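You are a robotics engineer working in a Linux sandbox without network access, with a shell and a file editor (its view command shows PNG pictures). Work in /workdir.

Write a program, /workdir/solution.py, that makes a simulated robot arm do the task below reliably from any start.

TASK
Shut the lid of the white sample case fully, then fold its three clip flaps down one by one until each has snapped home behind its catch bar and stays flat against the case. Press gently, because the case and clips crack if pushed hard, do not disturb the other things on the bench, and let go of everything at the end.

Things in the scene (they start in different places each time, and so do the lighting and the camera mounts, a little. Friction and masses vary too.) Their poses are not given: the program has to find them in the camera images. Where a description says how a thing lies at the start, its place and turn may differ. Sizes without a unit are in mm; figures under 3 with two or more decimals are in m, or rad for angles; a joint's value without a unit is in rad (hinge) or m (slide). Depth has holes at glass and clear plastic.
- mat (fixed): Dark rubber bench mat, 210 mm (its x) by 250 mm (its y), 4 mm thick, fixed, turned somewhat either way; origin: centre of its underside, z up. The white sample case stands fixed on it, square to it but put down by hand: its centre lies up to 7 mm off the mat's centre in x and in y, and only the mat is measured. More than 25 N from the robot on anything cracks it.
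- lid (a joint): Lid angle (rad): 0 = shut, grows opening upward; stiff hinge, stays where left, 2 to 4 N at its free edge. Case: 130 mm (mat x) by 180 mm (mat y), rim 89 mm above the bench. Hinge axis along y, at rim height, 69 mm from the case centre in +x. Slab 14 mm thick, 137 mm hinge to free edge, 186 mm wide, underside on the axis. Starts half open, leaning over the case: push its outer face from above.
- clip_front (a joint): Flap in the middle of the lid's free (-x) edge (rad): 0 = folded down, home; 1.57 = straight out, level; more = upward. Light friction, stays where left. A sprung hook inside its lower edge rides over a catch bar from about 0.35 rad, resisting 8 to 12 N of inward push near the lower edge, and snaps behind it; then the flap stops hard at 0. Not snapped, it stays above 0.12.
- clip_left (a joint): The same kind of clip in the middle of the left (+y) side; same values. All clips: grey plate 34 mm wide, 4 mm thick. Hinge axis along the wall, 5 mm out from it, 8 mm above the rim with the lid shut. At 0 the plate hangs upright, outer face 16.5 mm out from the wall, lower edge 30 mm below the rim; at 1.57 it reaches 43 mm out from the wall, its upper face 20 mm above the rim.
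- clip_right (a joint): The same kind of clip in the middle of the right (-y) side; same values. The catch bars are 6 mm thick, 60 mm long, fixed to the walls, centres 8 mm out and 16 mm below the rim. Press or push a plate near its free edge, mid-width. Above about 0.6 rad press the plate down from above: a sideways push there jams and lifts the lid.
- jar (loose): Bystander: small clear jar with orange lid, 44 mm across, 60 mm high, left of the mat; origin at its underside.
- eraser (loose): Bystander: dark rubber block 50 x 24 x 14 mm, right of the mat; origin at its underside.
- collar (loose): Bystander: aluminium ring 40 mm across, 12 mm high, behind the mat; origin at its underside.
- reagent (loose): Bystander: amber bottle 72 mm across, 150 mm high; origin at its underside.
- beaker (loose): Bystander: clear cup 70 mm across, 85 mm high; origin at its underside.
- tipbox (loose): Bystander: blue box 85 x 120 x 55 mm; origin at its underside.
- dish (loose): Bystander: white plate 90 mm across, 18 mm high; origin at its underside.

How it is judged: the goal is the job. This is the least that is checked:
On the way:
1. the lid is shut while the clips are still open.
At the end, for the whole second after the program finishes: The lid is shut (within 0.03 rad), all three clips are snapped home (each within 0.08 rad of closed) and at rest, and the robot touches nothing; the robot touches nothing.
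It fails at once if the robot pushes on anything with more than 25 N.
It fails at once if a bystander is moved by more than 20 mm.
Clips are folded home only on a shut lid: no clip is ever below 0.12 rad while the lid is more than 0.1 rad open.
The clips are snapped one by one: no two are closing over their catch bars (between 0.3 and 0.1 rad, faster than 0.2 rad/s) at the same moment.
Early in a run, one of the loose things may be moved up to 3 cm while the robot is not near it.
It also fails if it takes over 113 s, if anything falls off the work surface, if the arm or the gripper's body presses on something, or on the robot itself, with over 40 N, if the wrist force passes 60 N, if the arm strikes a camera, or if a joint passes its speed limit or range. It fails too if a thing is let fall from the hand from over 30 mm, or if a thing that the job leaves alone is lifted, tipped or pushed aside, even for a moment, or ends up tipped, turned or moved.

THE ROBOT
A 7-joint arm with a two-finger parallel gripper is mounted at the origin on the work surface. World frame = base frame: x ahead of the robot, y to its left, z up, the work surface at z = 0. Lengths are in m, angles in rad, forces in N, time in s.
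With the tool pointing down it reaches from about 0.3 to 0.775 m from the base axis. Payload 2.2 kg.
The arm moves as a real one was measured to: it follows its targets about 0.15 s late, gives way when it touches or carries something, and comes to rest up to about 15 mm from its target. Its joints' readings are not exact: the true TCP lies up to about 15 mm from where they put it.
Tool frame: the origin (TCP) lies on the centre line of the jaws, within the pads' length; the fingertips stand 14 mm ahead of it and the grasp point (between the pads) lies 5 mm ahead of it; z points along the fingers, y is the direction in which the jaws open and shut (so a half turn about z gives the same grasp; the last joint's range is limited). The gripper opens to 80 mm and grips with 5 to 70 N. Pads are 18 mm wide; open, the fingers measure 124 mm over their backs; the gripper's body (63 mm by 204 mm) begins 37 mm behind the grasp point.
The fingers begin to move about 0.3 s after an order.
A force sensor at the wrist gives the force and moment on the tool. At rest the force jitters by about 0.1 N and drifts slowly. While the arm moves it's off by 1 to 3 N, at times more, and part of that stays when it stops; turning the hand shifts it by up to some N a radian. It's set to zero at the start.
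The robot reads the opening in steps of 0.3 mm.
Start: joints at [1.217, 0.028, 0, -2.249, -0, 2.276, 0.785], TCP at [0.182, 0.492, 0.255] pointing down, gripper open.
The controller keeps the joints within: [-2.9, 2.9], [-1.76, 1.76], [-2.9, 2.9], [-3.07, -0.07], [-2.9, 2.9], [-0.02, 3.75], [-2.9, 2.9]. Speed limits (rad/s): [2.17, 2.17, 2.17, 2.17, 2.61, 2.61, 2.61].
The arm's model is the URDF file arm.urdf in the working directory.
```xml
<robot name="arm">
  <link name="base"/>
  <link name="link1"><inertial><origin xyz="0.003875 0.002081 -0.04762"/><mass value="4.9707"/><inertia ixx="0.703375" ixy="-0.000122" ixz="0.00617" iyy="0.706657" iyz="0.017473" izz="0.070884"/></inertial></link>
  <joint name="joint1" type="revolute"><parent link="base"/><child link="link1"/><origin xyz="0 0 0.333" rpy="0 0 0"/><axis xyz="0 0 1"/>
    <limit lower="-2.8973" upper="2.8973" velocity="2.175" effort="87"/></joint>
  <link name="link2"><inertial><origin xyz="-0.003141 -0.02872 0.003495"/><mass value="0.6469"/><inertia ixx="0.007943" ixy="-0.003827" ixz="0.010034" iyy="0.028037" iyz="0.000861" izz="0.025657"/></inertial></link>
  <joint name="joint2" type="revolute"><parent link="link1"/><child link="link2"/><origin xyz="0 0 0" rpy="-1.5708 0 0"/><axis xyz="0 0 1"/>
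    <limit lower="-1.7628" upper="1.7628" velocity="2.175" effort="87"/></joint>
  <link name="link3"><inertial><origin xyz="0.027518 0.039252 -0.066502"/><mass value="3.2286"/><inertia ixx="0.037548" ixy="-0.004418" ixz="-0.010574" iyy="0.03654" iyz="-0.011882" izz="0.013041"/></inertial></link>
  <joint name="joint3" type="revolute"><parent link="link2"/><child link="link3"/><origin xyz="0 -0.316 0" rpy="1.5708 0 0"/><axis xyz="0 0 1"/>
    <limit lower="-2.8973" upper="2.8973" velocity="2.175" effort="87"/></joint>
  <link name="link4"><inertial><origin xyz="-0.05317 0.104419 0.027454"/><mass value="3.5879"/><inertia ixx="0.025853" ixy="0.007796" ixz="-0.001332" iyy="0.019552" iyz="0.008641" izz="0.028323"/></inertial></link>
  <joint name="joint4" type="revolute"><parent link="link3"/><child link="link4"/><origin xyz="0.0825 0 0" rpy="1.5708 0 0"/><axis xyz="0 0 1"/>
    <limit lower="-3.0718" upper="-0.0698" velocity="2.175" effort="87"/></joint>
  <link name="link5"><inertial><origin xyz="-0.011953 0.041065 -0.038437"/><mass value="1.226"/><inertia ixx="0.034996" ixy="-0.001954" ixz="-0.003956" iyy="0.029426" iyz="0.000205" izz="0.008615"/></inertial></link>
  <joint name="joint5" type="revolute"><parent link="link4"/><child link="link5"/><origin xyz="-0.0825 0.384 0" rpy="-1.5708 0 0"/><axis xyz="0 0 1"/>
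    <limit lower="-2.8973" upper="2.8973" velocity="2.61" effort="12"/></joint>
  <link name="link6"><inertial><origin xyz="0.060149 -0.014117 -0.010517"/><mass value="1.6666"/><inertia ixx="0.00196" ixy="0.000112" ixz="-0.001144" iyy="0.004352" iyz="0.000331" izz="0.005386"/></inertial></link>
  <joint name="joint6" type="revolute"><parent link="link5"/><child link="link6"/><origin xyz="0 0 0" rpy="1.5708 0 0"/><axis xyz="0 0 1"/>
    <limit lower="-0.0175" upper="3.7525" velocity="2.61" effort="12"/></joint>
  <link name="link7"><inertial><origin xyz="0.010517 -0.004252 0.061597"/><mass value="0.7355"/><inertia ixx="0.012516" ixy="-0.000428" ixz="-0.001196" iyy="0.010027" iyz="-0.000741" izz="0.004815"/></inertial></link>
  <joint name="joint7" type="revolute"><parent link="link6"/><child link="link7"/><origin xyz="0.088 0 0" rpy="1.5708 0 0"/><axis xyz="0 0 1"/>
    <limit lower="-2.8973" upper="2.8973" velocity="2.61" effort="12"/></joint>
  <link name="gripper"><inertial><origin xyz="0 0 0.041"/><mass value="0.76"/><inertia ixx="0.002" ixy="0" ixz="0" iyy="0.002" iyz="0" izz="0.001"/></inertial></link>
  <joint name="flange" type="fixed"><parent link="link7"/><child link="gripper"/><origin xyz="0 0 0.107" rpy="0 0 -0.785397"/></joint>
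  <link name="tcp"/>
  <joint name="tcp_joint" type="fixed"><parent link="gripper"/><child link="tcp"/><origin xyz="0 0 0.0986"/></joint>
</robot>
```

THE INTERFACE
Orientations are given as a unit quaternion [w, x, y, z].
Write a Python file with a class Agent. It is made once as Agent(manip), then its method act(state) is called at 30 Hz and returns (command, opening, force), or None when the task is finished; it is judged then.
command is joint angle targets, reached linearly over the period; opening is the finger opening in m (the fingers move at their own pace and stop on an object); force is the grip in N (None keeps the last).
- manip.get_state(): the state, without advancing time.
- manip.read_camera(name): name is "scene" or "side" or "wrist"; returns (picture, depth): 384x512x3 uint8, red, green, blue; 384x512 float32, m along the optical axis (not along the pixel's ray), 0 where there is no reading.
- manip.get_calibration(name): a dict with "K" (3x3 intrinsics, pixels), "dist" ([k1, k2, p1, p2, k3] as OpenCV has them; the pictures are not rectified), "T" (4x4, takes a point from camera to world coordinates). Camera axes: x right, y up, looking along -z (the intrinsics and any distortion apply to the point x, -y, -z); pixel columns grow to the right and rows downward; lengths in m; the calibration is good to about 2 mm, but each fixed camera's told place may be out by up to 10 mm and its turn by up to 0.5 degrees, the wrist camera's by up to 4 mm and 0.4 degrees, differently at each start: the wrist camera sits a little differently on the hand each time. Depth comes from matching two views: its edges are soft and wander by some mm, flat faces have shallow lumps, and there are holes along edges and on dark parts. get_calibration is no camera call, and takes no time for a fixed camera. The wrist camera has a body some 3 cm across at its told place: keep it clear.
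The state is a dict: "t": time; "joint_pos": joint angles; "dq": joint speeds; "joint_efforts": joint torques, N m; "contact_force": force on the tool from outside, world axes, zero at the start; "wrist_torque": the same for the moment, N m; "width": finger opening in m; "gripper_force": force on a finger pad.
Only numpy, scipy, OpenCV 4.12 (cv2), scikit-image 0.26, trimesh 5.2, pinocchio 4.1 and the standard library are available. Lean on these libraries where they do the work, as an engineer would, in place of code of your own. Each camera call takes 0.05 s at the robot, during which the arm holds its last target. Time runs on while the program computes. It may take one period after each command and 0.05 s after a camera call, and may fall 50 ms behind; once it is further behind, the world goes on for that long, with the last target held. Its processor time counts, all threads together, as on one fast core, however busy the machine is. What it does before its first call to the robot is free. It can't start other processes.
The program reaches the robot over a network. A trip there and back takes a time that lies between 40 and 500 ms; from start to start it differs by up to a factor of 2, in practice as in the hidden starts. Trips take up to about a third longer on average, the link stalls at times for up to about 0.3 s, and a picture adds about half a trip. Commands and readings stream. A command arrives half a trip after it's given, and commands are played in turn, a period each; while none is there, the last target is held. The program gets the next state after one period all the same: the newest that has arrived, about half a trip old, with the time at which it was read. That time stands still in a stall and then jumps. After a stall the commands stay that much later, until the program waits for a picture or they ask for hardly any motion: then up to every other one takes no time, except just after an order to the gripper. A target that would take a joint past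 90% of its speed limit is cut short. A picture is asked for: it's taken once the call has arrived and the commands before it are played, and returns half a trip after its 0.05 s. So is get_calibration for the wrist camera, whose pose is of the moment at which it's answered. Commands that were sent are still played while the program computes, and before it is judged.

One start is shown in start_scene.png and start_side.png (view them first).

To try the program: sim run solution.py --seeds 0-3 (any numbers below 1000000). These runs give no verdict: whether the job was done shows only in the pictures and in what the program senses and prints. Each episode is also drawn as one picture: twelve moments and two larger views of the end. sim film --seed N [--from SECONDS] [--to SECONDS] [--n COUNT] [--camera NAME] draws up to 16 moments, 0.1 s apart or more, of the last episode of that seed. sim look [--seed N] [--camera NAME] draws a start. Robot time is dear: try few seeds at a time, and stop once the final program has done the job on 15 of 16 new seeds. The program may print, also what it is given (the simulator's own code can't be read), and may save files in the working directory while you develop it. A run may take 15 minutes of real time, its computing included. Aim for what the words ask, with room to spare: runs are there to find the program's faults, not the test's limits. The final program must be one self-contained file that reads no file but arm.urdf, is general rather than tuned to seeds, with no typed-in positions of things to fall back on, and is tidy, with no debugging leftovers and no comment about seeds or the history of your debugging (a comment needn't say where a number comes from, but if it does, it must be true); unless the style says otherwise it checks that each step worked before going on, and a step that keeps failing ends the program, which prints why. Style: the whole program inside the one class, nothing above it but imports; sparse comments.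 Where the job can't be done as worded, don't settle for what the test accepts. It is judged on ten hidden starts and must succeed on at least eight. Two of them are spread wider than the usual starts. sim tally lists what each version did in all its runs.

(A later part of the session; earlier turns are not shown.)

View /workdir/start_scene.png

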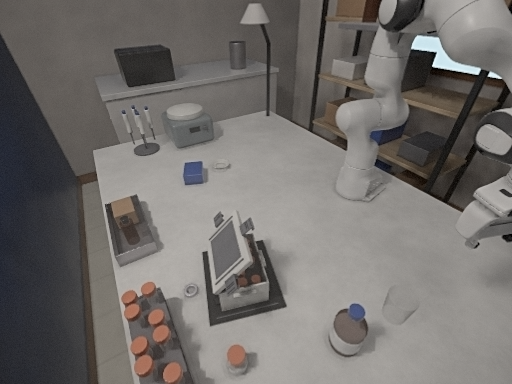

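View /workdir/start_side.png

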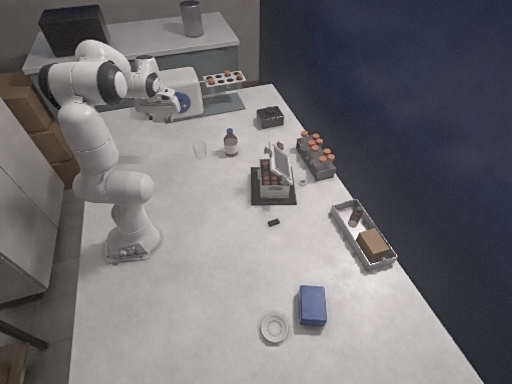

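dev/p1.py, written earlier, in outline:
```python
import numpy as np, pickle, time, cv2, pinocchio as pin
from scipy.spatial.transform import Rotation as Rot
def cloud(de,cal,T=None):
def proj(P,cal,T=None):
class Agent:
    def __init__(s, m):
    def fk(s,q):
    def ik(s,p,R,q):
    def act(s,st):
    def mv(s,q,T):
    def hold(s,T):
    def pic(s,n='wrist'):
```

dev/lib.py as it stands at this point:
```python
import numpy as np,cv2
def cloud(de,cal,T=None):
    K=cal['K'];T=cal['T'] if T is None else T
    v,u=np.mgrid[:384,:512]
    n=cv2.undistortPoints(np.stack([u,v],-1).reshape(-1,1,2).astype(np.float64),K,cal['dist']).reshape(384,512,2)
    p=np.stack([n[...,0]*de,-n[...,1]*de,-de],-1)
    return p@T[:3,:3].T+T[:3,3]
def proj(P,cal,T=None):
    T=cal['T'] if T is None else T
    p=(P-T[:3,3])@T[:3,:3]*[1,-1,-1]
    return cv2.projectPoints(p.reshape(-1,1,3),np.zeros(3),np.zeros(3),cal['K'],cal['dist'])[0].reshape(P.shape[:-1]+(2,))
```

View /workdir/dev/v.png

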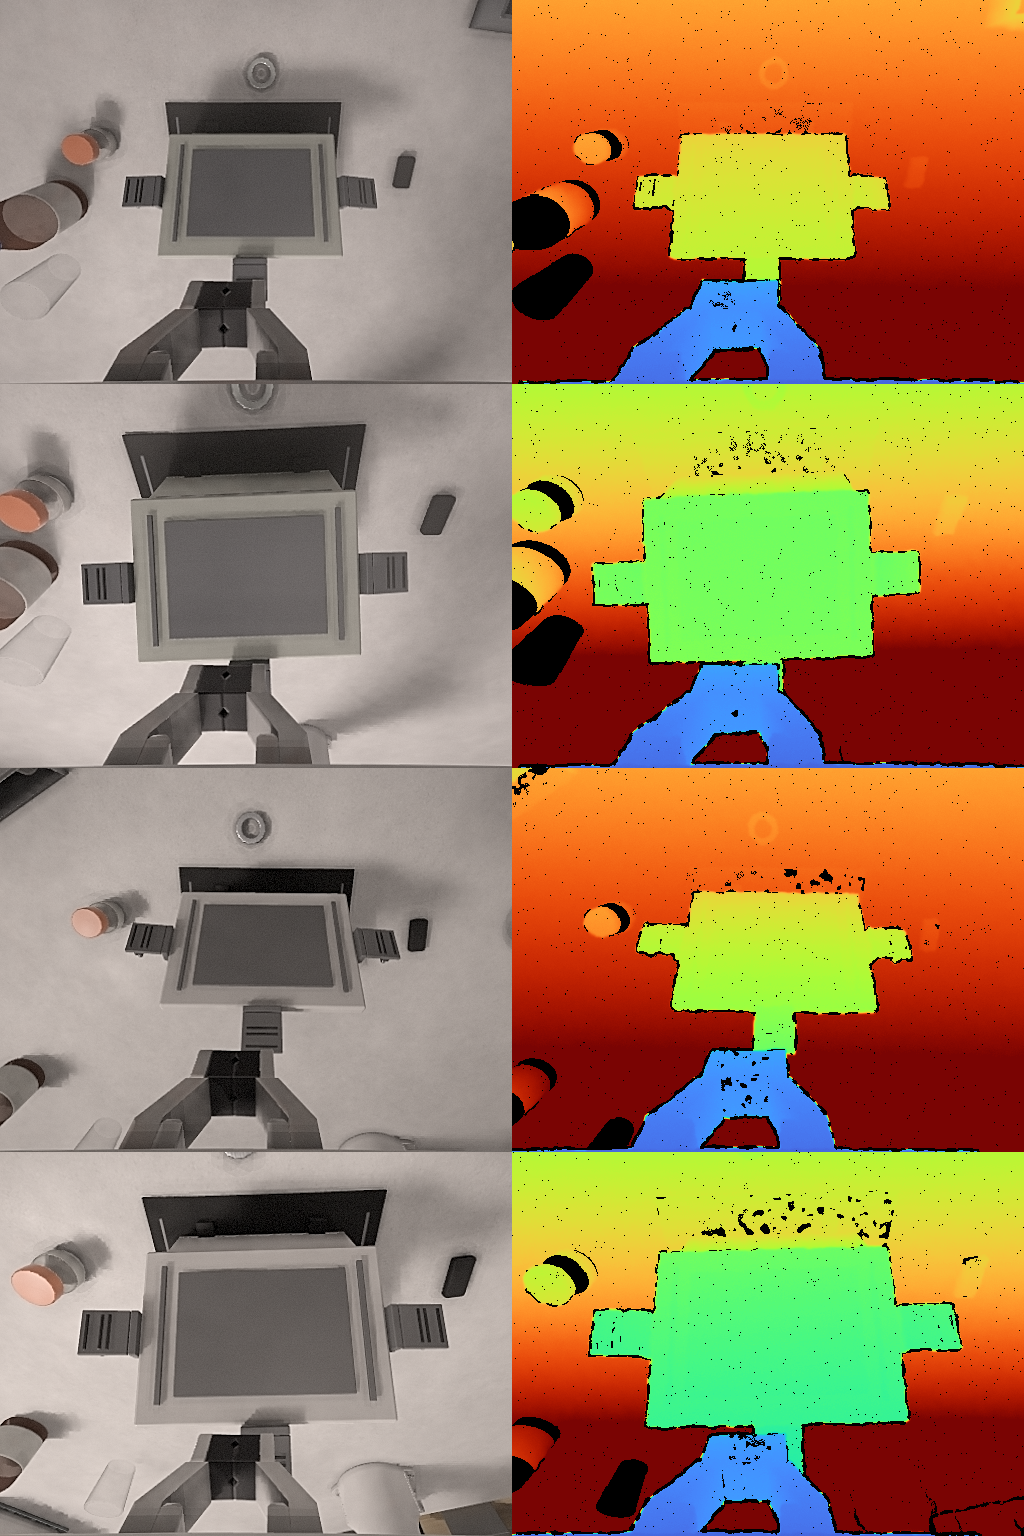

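```bash
cd /workdir; cat > dev/id.py <<'E'
import pickle,glob,cv2,numpy as np,pinocchio as pin
from p1 import Agent
from scipy.optimize import least_squares
A=Agent(None)
np.set_printoptions(precision=3,suppress=True,linewidth=200)
for f in sorted(glob.glob('dev/d1_*.pkl')):
    log,pics=pickle.load(open(f,'rb'))
    q=np.array([s['joint_pos'] for _,s in log]);qc=np.array([c for c,_ in log]);dq=np.array([s['dq'] for _,s in log]);tau=np.array([s['joint_efforts'] for _,s in log]);t=np.array([s['t'] for _,s in log])
    print(np.diff(t)[245:300])
    g=np.array([pin.computeGeneralizedGravity(A.model,A.d,x).copy() for x in q])
    J=np.array([pin.computeFrameJacobian(A.model,A.d,x,A.f,pin.LOCAL_WORLD_ALIGNED).copy() for x in q])
    for i in [0,140,230,310,385,455,535,610,680]:
        e=qc[i]-q[i]
        print(i,'tau-g',tau[i]-g[i],'e',e, 'K',np.array([40,30,50,25,35,25,10])*e+J[i].T@(np.array([750,750,750,15,15,15])*(J[i]@e)), np.array([40,30,50,25,35,25,10])*e+J[i].T@(np.array([400,400,400,15,15,15])*(J[i]@e)))
    for dl in range(0,12):
        idx=np.r_[30:145,170:238,260:680]
        e=qc[idx-dl]-q[idx];Ji=J[idx]
        cols=[]
        def B(v):
            return [v*np.eye(7)[k] for k in range(7)]+[np.einsum('nij,ni->nj',Ji[:,a:a+3],np.einsum('nij,nj->ni',Ji[:,a:a+3],v)) for a in (0,3)]
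        X=np.stack(B(e)+B(-dq[idx])+[np.ones_like(e)*np.eye(7)[k] for k in range(7)],-1).reshape(-1,25);y=(tau-g)[idx].ravel()
        s=np.linalg.lstsq(X,y,rcond=None)[0];print(dl,np.std(X@s-y).round(3),s[:18].round(1))
E
python dev/id.py
cat > dev/v4.py <<'E'
import pickle,glob,cv2,numpy as np
from p1 import Agent
from lib import *
A=Agent(None)
np.set_printoptions(precision=1,suppress=True,linewidth=200)
rows=[]
for f in sorted(glob.glob('dev/d1_*.pkl')):
    log,pics=pickle.load(open(f,'rb'))
    r=[]
    for p in pics:
        if p[0]=='wrist':
            _,im,de,cal,st=p
            H=np.linalg.inv(A.fk(st['joint_pos']))@cal['T']
            P=cloud(de,cal,H)*1e3
            m=(de>0)&(de<.135)&(P[...,2]<25)&(P[...,2]>-35)
            Q=P[m];print(st['width'],H[:3,3]*1e3)
            for z in range(-30,22,4):
                s=Q[abs(Q[:,2]-z)<2]
                if len(s)>10:print('  ',z,len(s),np.percentile(s[:,0],[5,50,95]),np.percentile(s[:,1],[1,99]))
    rows.append(cv2.resize(im[250:,130:330,::-1],None,fx=4,fy=4,interpolation=cv2.INTER_CUBIC))
    dv=cv2.applyColorMap(np.clip((de-.06)/.08*255,0,255).astype(np.uint8),cv2.COLORMAP_TURBO); dv[de==0]=0
    rows[-1]=np.hstack([rows[-1],cv2.resize(dv[250:,130:330],None,fx=4,fy=4,interpolation=cv2.INTER_NEAREST)])
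cv2.imwrite('dev/v.png',np.vstack(rows))
E
python dev/v4.py
```

View /workdir/dev/v.png

```text
[0.033 0.042 0.025 0.033 0.042 0.033 0.025 0.033 0.033 0.033 0.033 0.033 0.025 0.042 0.033 0.042 0.025 0.042 0.025 0.033 0.033 0.033 0.033 0.033 0.042 0.025 0.033 0.033 0.033 0.033 0.033 0.042 0.033
 0.025 0.042 0.025 0.033 0.042 0.025 0.025 0.042 0.033 0.033 0.033 0.033 0.042 0.025 0.042 0.025 0.042 0.025 0.025 0.042 0.033 0.033]
0 tau-g [-0.015 -0.762  0.027  0.36   0.006  0.053 -0.089] e [-0. -0. -0.  0.  0. -0. -0.] K [-0.    -0.015 -0.     0.014  0.     0.001 -0.   ] [-0.    -0.008 -0.     0.008  0.    -0.001 -0.   ]
140 tau-g [-0.634 -0.601 -0.797  1.796  1.024 -1.045  0.501] e [-0.003  0.015 -0.005  0.032  0.02  -0.041  0.018] K [-0.042 -0.681 -0.249  1.695  1.152 -1.064  0.608] [-0.281 -0.068 -0.386  1.103  1.093 -1.203  0.608]
230 tau-g [-1.043 -0.678  0.498  1.533  1.06  -1.161 -0.524] e [-0.02   0.014  0.012  0.036  0.02  -0.041 -0.018] K [ 0.201 -0.842  1.46   1.691  1.317 -1.306 -0.417] [-0.214 -0.199  1.242  1.202  1.194 -1.334 -0.417]
310 tau-g [-1.075 -0.62   0.532  1.619  1.053 -1.136 -0.512] e [-0.02   0.016  0.011  0.04   0.02  -0.041 -0.016] K [ 0.221 -0.806  1.423  1.789  1.321 -1.298 -0.414] [-0.198 -0.152  1.222  1.311  1.199 -1.323 -0.414]
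385 tau-g [ 0.607 -3.487 -0.422 -0.304  0.189  0.153 -0.45 ] e [ 0.011 -0.031 -0.004 -0.042  0.001  0.02  -0.017] K [ 1.039 -2.897  0.036 -0.468  0.234 -0.098 -0.4  ] [ 0.835 -2.075  0.034 -0.653  0.226  0.235 -0.4  ]
455 tau-g [ 0.47  -2.733  0.461  1.131  0.794  0.269  0.159] e [-0.003 -0.013  0.007 -0.009  0.01   0.007  0.012] K [ 1.268 -2.491  1.184  1.301  1.103  0.325  0.257] [ 0.531 -1.603  0.754  0.629  0.878  0.312  0.257]
535 tau-g [-0.959 -3.487 -1.029 -0.281  0.051  0.279 -0.444] e [ 0.003 -0.03   0.001 -0.038  0.001  0.02  -0.017] K [-0.301 -2.876 -0.543 -0.379 -0.004  0.099 -0.374] [-0.043 -2.06  -0.161 -0.558  0.123  0.346 -0.374]
610 tau-g [-0.825 -3.369 -1.07   1.139 -0.236 -1.073 -0.341] e [-0.002 -0.01  -0.001  0.001 -0.003 -0.026 -0.012] K [-0.611 -3.039 -0.962  0.74  -0.383 -1.557 -0.277] [-0.298 -1.685 -0.435  0.323 -0.228 -1.239 -0.277]
680 tau-g [ 0.607 -0.741  0.471 -0.238  0.219  0.497 -0.503] e [ 0.003 -0.01   0.001 -0.017  0.001  0.02  -0.017] K [ 0.769 -0.499  0.65  -0.065  0.284  0.726 -0.426] [ 0.57  -0.515  0.48  -0.12   0.217  0.699 -0.426]
0 0.491 [29.4 36.6 40.7 12.  37.  19.  27.5 51.2 -5.4 10.4 10.9 14.7  4.1 10.7  5.3  4.  14.  -1. ]
1 0.467 [32.1 40.2 46.3 13.2 40.4 20.5 28.2 64.1 -5.7 11.3 11.8 16.3  4.6 11.3  5.6  4.1 15.7 -1. ]
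2 0.439 [34.9 43.9 52.1 14.4 43.7 22.  28.8 82.1 -6.  12.  12.5 17.5  5.  11.6  5.8  4.2 18.1 -0.9]
3 0.408 [ 37.7  47.4  57.6  15.6  46.5  23.6  29.2 107.3  -6.1  12.5  13.   18.3   5.4  11.7   5.9   4.1  21.5  -0.8]
4 0.373 [ 40.6  50.5  62.1  16.8  48.5  25.   29.1 142.9  -5.8  12.8  13.1  18.4   5.7  11.3   5.8   3.8  25.9  -0.6]
5 0.334 [ 43.9  53.   64.5  17.9  49.2  26.3  28.4 192.4  -4.8  12.9  12.9  17.5   5.9  10.4   5.6   3.3  31.4  -0.2]
6 0.29 [ 47.7  54.3  63.5  19.   48.2  27.1  26.7 259.5  -3.1  12.6  12.2  15.6   6.    8.9   5.1   2.7  37.2   0.3]
7 0.244 [ 51.8  54.6  58.6  19.8  45.2  27.6  24.1 344.5  -0.5  11.9  11.2  12.8   5.9   7.    4.5   1.9  42.    0.7]
8 0.202 [ 55.7  54.1  50.1  20.4  40.6  27.7  20.9 439.1   2.5  10.4  10.    9.2   5.6   5.1   3.6   1.1  43.2   1.1]
9 0.178 [ 58.4  53.5  40.1  20.7  35.9  27.6  17.9 523.3   5.2   8.    8.8   5.5   5.1   3.4   2.7   0.6  38.    1.3]
10 0.18 [ 59.3  53.3  31.6  20.7  32.4  27.4  15.7 578.2   7.1   5.    7.5   2.4   4.4   2.3   1.8   0.2  25.9   1.2]
11 0.196 [ 58.9  53.4  26.6  20.6  30.4  27.   14.4 600.5   8.2   2.1   6.1   0.1   3.6   1.4   1.   -0.1   9.1   1. ]
[0.025 0.033 0.033 0.042 0.025 0.033 0.042 0.033 0.025 0.033 0.033 0.042 0.025 0.042 0.033 0.033 0.033 0.033 0.025 0.033 0.042 0.025 0.033 0.042 0.025 0.033 0.042 0.033 0.033 0.025 0.042 0.033 0.033
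 0.025 0.042 0.017 0.05  0.033 0.033 0.033 0.033 0.025 0.042 0.033 0.025 0.033 0.033 0.033 0.042 0.025 0.042 0.025 0.033 0.033 0.033]
0 tau-g [-0.018 -0.779 -0.001  0.338 -0.006  0.047 -0.109] e [-0. -0. -0.  0.  0. -0. -0.] K [-0.    -0.015 -0.     0.014  0.     0.001 -0.   ] [-0.    -0.008 -0.     0.008  0.    -0.001 -0.   ]
140 tau-g [-0.444 -0.514 -0.439  1.789  1.1   -0.961  0.506] e [-0.003  0.013 -0.     0.028  0.021 -0.039  0.017] K [-0.042 -0.569  0.053  1.637  1.202 -1.017  0.608] [-0.29  -0.042 -0.18   1.036  1.141 -1.156  0.608]
230 tau-g [-0.903 -0.793 -1.02   1.589  1.111 -1.148 -0.52 ] e [-0.006  0.014 -0.007  0.028  0.026 -0.042 -0.025] K [ 0.081 -0.951 -0.158  1.67   1.255 -1.271 -0.418] [-0.023 -0.289 -0.119  1.091  1.206 -1.336 -0.418]
310 tau-g [-0.919 -0.581  0.008  1.631  1.123 -1.124 -0.48 ] e [-0.017  0.015  0.005  0.032  0.024 -0.043 -0.022] K [ 0.134 -0.838  0.912  1.817  1.343 -1.24  -0.418] [-0.178 -0.224  0.761  1.217  1.224 -1.328 -0.418]
385 tau-g [ 0.732 -2.998 -0.74  -0.282 -0.209 -0.547 -0.518] e [ 0.013 -0.025 -0.01  -0.023 -0.005 -0.    -0.015] K [ 0.968 -2.462 -0.387 -0.57  -0.252 -0.98  -0.411] [ 0.868 -1.703 -0.312 -0.536 -0.206 -0.538 -0.411]
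455 tau-g [ 0.66  -3.066 -0.136 -0.24   0.075 -0.283  0.284] e [ 0.007 -0.028 -0.    -0.025 -0.004  0.007  0.018] K [ 1.08  -2.601  0.418 -0.426  0.24  -0.639  0.354] [ 0.611 -1.831  0.136 -0.521  0.157 -0.232  0.354]
535 tau-g [-0.863 -2.381 -0.998 -0.033 -0.32  -0.268 -0.455] e [-0.001 -0.018  0.001 -0.013 -0.005 -0.    -0.015] K [-0.543 -1.921 -0.676 -0.142 -0.435 -0.496 -0.38 ] [-0.224 -1.331 -0.234 -0.197 -0.293 -0.272 -0.38 ]
610 tau-g [-0.276 -2.88  -1.04   1.627 -0.477 -1.147 -0.192] e [ 0.001 -0.007 -0.004  0.01  -0.01  -0.034 -0.003] K [-0.317 -2.63  -1.04   1.179 -0.639 -1.585 -0.129] [-0.095 -1.406 -0.566  0.646 -0.541 -1.36  -0.129]
680 tau-g [-0.134 -0.581  0.002 -0.2    0.14   0.16  -0.417] e [-0.001 -0.006  0.002 -0.007  0.003  0.008 -0.015] K [ 0.11  -0.419  0.229  0.022  0.167  0.283 -0.357] [ 0.113 -0.384  0.24   0.001  0.168  0.285 -0.357]
0 0.397 [42.4 41.6 39.8 24.7 34.  17.3 18.4 49.7 -6.6 13.  12.  12.3  8.1 11.   5.   6.  15.8 -2. ]
1 0.373 [45.3 44.5 40.9 25.8 37.  18.8 19.4 66.3 -7.  13.3 12.4 12.1  8.3 11.5  5.2  6.2 18.3 -2. ]
2 0.346 [48.2 47.3 41.2 26.7 39.8 20.3 20.4 88.6 -7.2 13.4 12.7 11.6  8.5 11.7  5.3  6.2 21.5 -1.9]
3 0.317 [ 51.1  49.9  40.5  27.4  42.1  21.8  21.1 118.4  -7.1  13.3  12.7  10.7   8.4  11.6   5.3   6.   25.2  -1.7]
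4 0.286 [ 54.1  52.   39.1  27.8  43.6  23.2  21.4 158.4  -6.5  12.9  12.5   9.7   8.2  11.    5.2   5.7  29.3  -1.3]
5 0.253 [ 57.1  53.4  37.7  27.8  43.9  24.5  21.1 212.1  -5.1  12.2  11.9   8.7   7.8   9.9   4.9   5.2  33.6  -0.8]
6 0.219 [ 60.   53.9  37.2  27.5  42.8  25.6  20.2 283.4  -2.6  11.1  11.    7.6   7.2   8.4   4.4   4.4  37.4  -0.2]
7 0.189 [ 62.7  53.5  37.8  26.7  40.3  26.5  18.7 372.3   0.6   9.4   9.9   6.3   6.6   6.5   3.7   3.6  39.1   0.5]
8 0.172 [ 64.5  52.8  38.5  25.4  37.2  27.3  17.4 464.8   3.9   6.9   8.7   4.3   5.9   4.7   2.9   2.7  36.1   0.9]
9 0.179 [ 65.2  52.5  38.1  24.2  34.9  28.1  16.8 532.5   5.9   3.8   7.4   1.9   5.2   3.1   2.    2.1  26.    1.1]
10 0.197 [ 65.1  52.7  37.   23.4  33.7  28.6  16.9 560.6   6.5   0.7   6.   -0.4   4.4   1.8   1.    1.5  10.6   1. ]
11 0.211 [ 65.   53.   36.6  23.3  33.1  28.5  16.8 557.5   6.7  -1.8   4.5  -2.    3.5   0.7   0.1   1.   -7.1   0.7]
0.000336 [ 74.7  11.2 -79.6]
   -30 1523 [ 7.6  9.7 10.7] [-29.9  57.2]
   -26 1498 [ 4.8  9.6 10.6] [-27.5  58.4]
   -22 953 [-1.3  9.4 10.4] [-40.4  58.6]
   -18 1063 [-6.2  8.1  9.9] [-33.6  25. ]
   -14 1199 [-7.8  6.   9.6] [-29.5  24.9]
   -10 1125 [-8.1  4.4  9.2] [-27.5  22. ]
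   -6 2546 [-8.2  1.9  8.5] [-17.5  13. ]
   -2 696 [-11.9   7.9   8.7] [-28.3  13.4]
   2 584 [-11.2   7.9   8.7] [-27.4  22.5]
   6 446 [-6.   7.7  8.5] [-24.9  23.8]
   10 87 [-28.1   6.2   7.3] [-24.9  38.1]
   14 44 [-48.9   0.9   4. ] [-26.7  64.8]
   18 24 [-28.5  -0.5   1.6] [-43.4  12.6]
0.000336 [ 74.7  11.3 -79.5]
   -30 1503 [ 7.7  9.8 10.7] [-27.7  57.3]
   -26 1509 [ 4.3  9.6 10.6] [-29.2  47.2]
   -22 945 [-0.1  9.4 10.5] [-30.  50.]
   -18 1071 [-6.5  8.2  9.9] [-29.9  30.6]
   -14 1205 [-7.8  5.9  9.6] [-27.5  25.1]
   -10 1100 [-8.2  4.3  9.2] [-20.8  21.2]
   -6 2597 [-8.1  2.   8.5] [-18.6  13.7]
   -2 724 [-12.3   7.9   8.8] [-22.2  21.6]
   2 598 [-0.2  7.9  8.6] [-21.4  12.5]
   6 460 [1.8 7.8 8.5] [-24.1  11.8]
   10 85 [-29.6   5.9   7.4] [-52.5  25.2]
   14 38 [-32.5   1.8   4. ] [-44.5  14.7]
   18 31 [-43.   -3.9   1.1] [-50.4  25.8]
0.000336 [ 74.7  11.2 -79.6]
   -30 1500 [ 7.5  9.8 10.7] [-30.   50.1]
   -26 1511 [ 4.2  9.6 10.5] [-29.   47.3]
   -22 957 [-1.7  9.3 10.5] [-33.3  60.8]
   -18 1098 [-6.3  8.1  9.8] [-32.1  30.9]
   -14 1197 [-8.1  6.   9.6] [-34.1  24.8]
   -10 1147 [-8.4  4.5  9.2] [-32.6  24.3]
   -6 2579 [-8.1  1.9  8.6] [-17.4  12. ]
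   -2 691 [-13.5   8.    8.8] [-53.7  14.9]
   2 584 [-8.8  7.8  8.6] [-28.4  19.5]
   6 469 [-16.    7.7   8.5] [-24.7  20.8]
   10 100 [-29.2   5.9   7.3] [-50.2  20.4]
   14 40 [-34.4   2.1   4.5] [-41.1  26.1]
   18 34 [-37.4  -0.6   1.5] [-48.3  22.8]
0.000336 [ 74.7  11.3 -79.6]
   -30 1127 [6.9 8.4 9.6] [-36.8  36.2]
   -26 1562 [4.1 8.2 9.1] [-39.5  27. ]
   -22 979 [-0.7  8.1  9.1] [-57.8  36.5]
   -18 922 [-5.   7.5  8.7] [-27.2  70.2]
   -14 1175 [-8.8  5.   8.2] [-24.1  29.9]
   -10 1152 [-9.3  2.9  7.8] [-27.5  25.8]
   -6 2300 [-9.3 -0.   7.2] [-15.6  17.2]
   -2 781 [-14.3   6.6   7.4] [-31.8  23.9]
   2 567 [-4.7  6.5  7.2] [-18.7  19.1]
   6 492 [-1.   6.4  7.2] [-16.5  17.1]
   10 126 [-28.7   5.2   6.4] [-34.6  33.9]
   14 48 [-33.2   0.6   3.5] [-21.2  29.8]
   18 28 [-41.1  -6.5   0.7] [-45.3  21.8]
0.000336 [ 74.7  11.3 -79.6]
   -30 1149 [6.9 8.3 9.5] [-45.1  43.6]
   -26 1553 [3.7 8.1 9.1] [-34.9  40.4]
   -22 1025 [-1.9  8.1  9.1] [-47.2  44.1]
   -18 931 [-4.   7.4  8.7] [-31.   28.6]
   -14 1174 [-9.3  4.8  8.3] [-39.1  45.5]
   -10 1108 [-9.1  3.4  7.9] [-25.9  24.9]
   -6 2461 [-9.2  0.3  7.1] [-15.   16.6]
   -2 797 [-13.8   6.6   7.4] [-23.5  19.2]
   2 543 [-3.9  6.6  7.5] [-32.1  18.6]
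   6 441 [-7.2  6.5  7.2] [-17.9  22.4]
   10 99 [-35.9   4.9   6.4] [-22.   36.6]
   14 38 [-37.   -3.5   2.8] [-41.8  50. ]
   18 27 [-41.4  -3.2   0. ] [-45.9  29.6]
0.000336 [ 74.7  11.3 -79.5]
   -30 1111 [6.9 8.4 9.6] [-42.4  45.4]
   -26 1590 [3.9 8.1 9.1] [-40.5  27.1]
   -22 994 [-1.2  8.1  9.2] [-53.2  46.5]
   -18 910 [-6.8  7.4  8.7] [-31.3  37.8]
   -14 1209 [-9.3  4.7  8.2] [-26.9  63.3]
   -10 1091 [-9.6  3.2  7.8] [-22.5  23.8]
   -6 2439 [-9.2  0.   7.1] [-16.   16.8]
   -2 720 [-13.9   6.4   7.4] [-35.7  19. ]
   2 527 [-0.8  6.5  7.3] [-26.6  17.9]
   6 520 [-21.1   6.4   7.2] [-24.9  27.9]
   10 116 [-34.3   4.9   6.4] [-38.4  25.4]
   14 40 [-49.5   1.4   3.7] [-80.5  22.2]
   18 21 [-45.   -1.1  -0. ] [-22.4  35. ]
```

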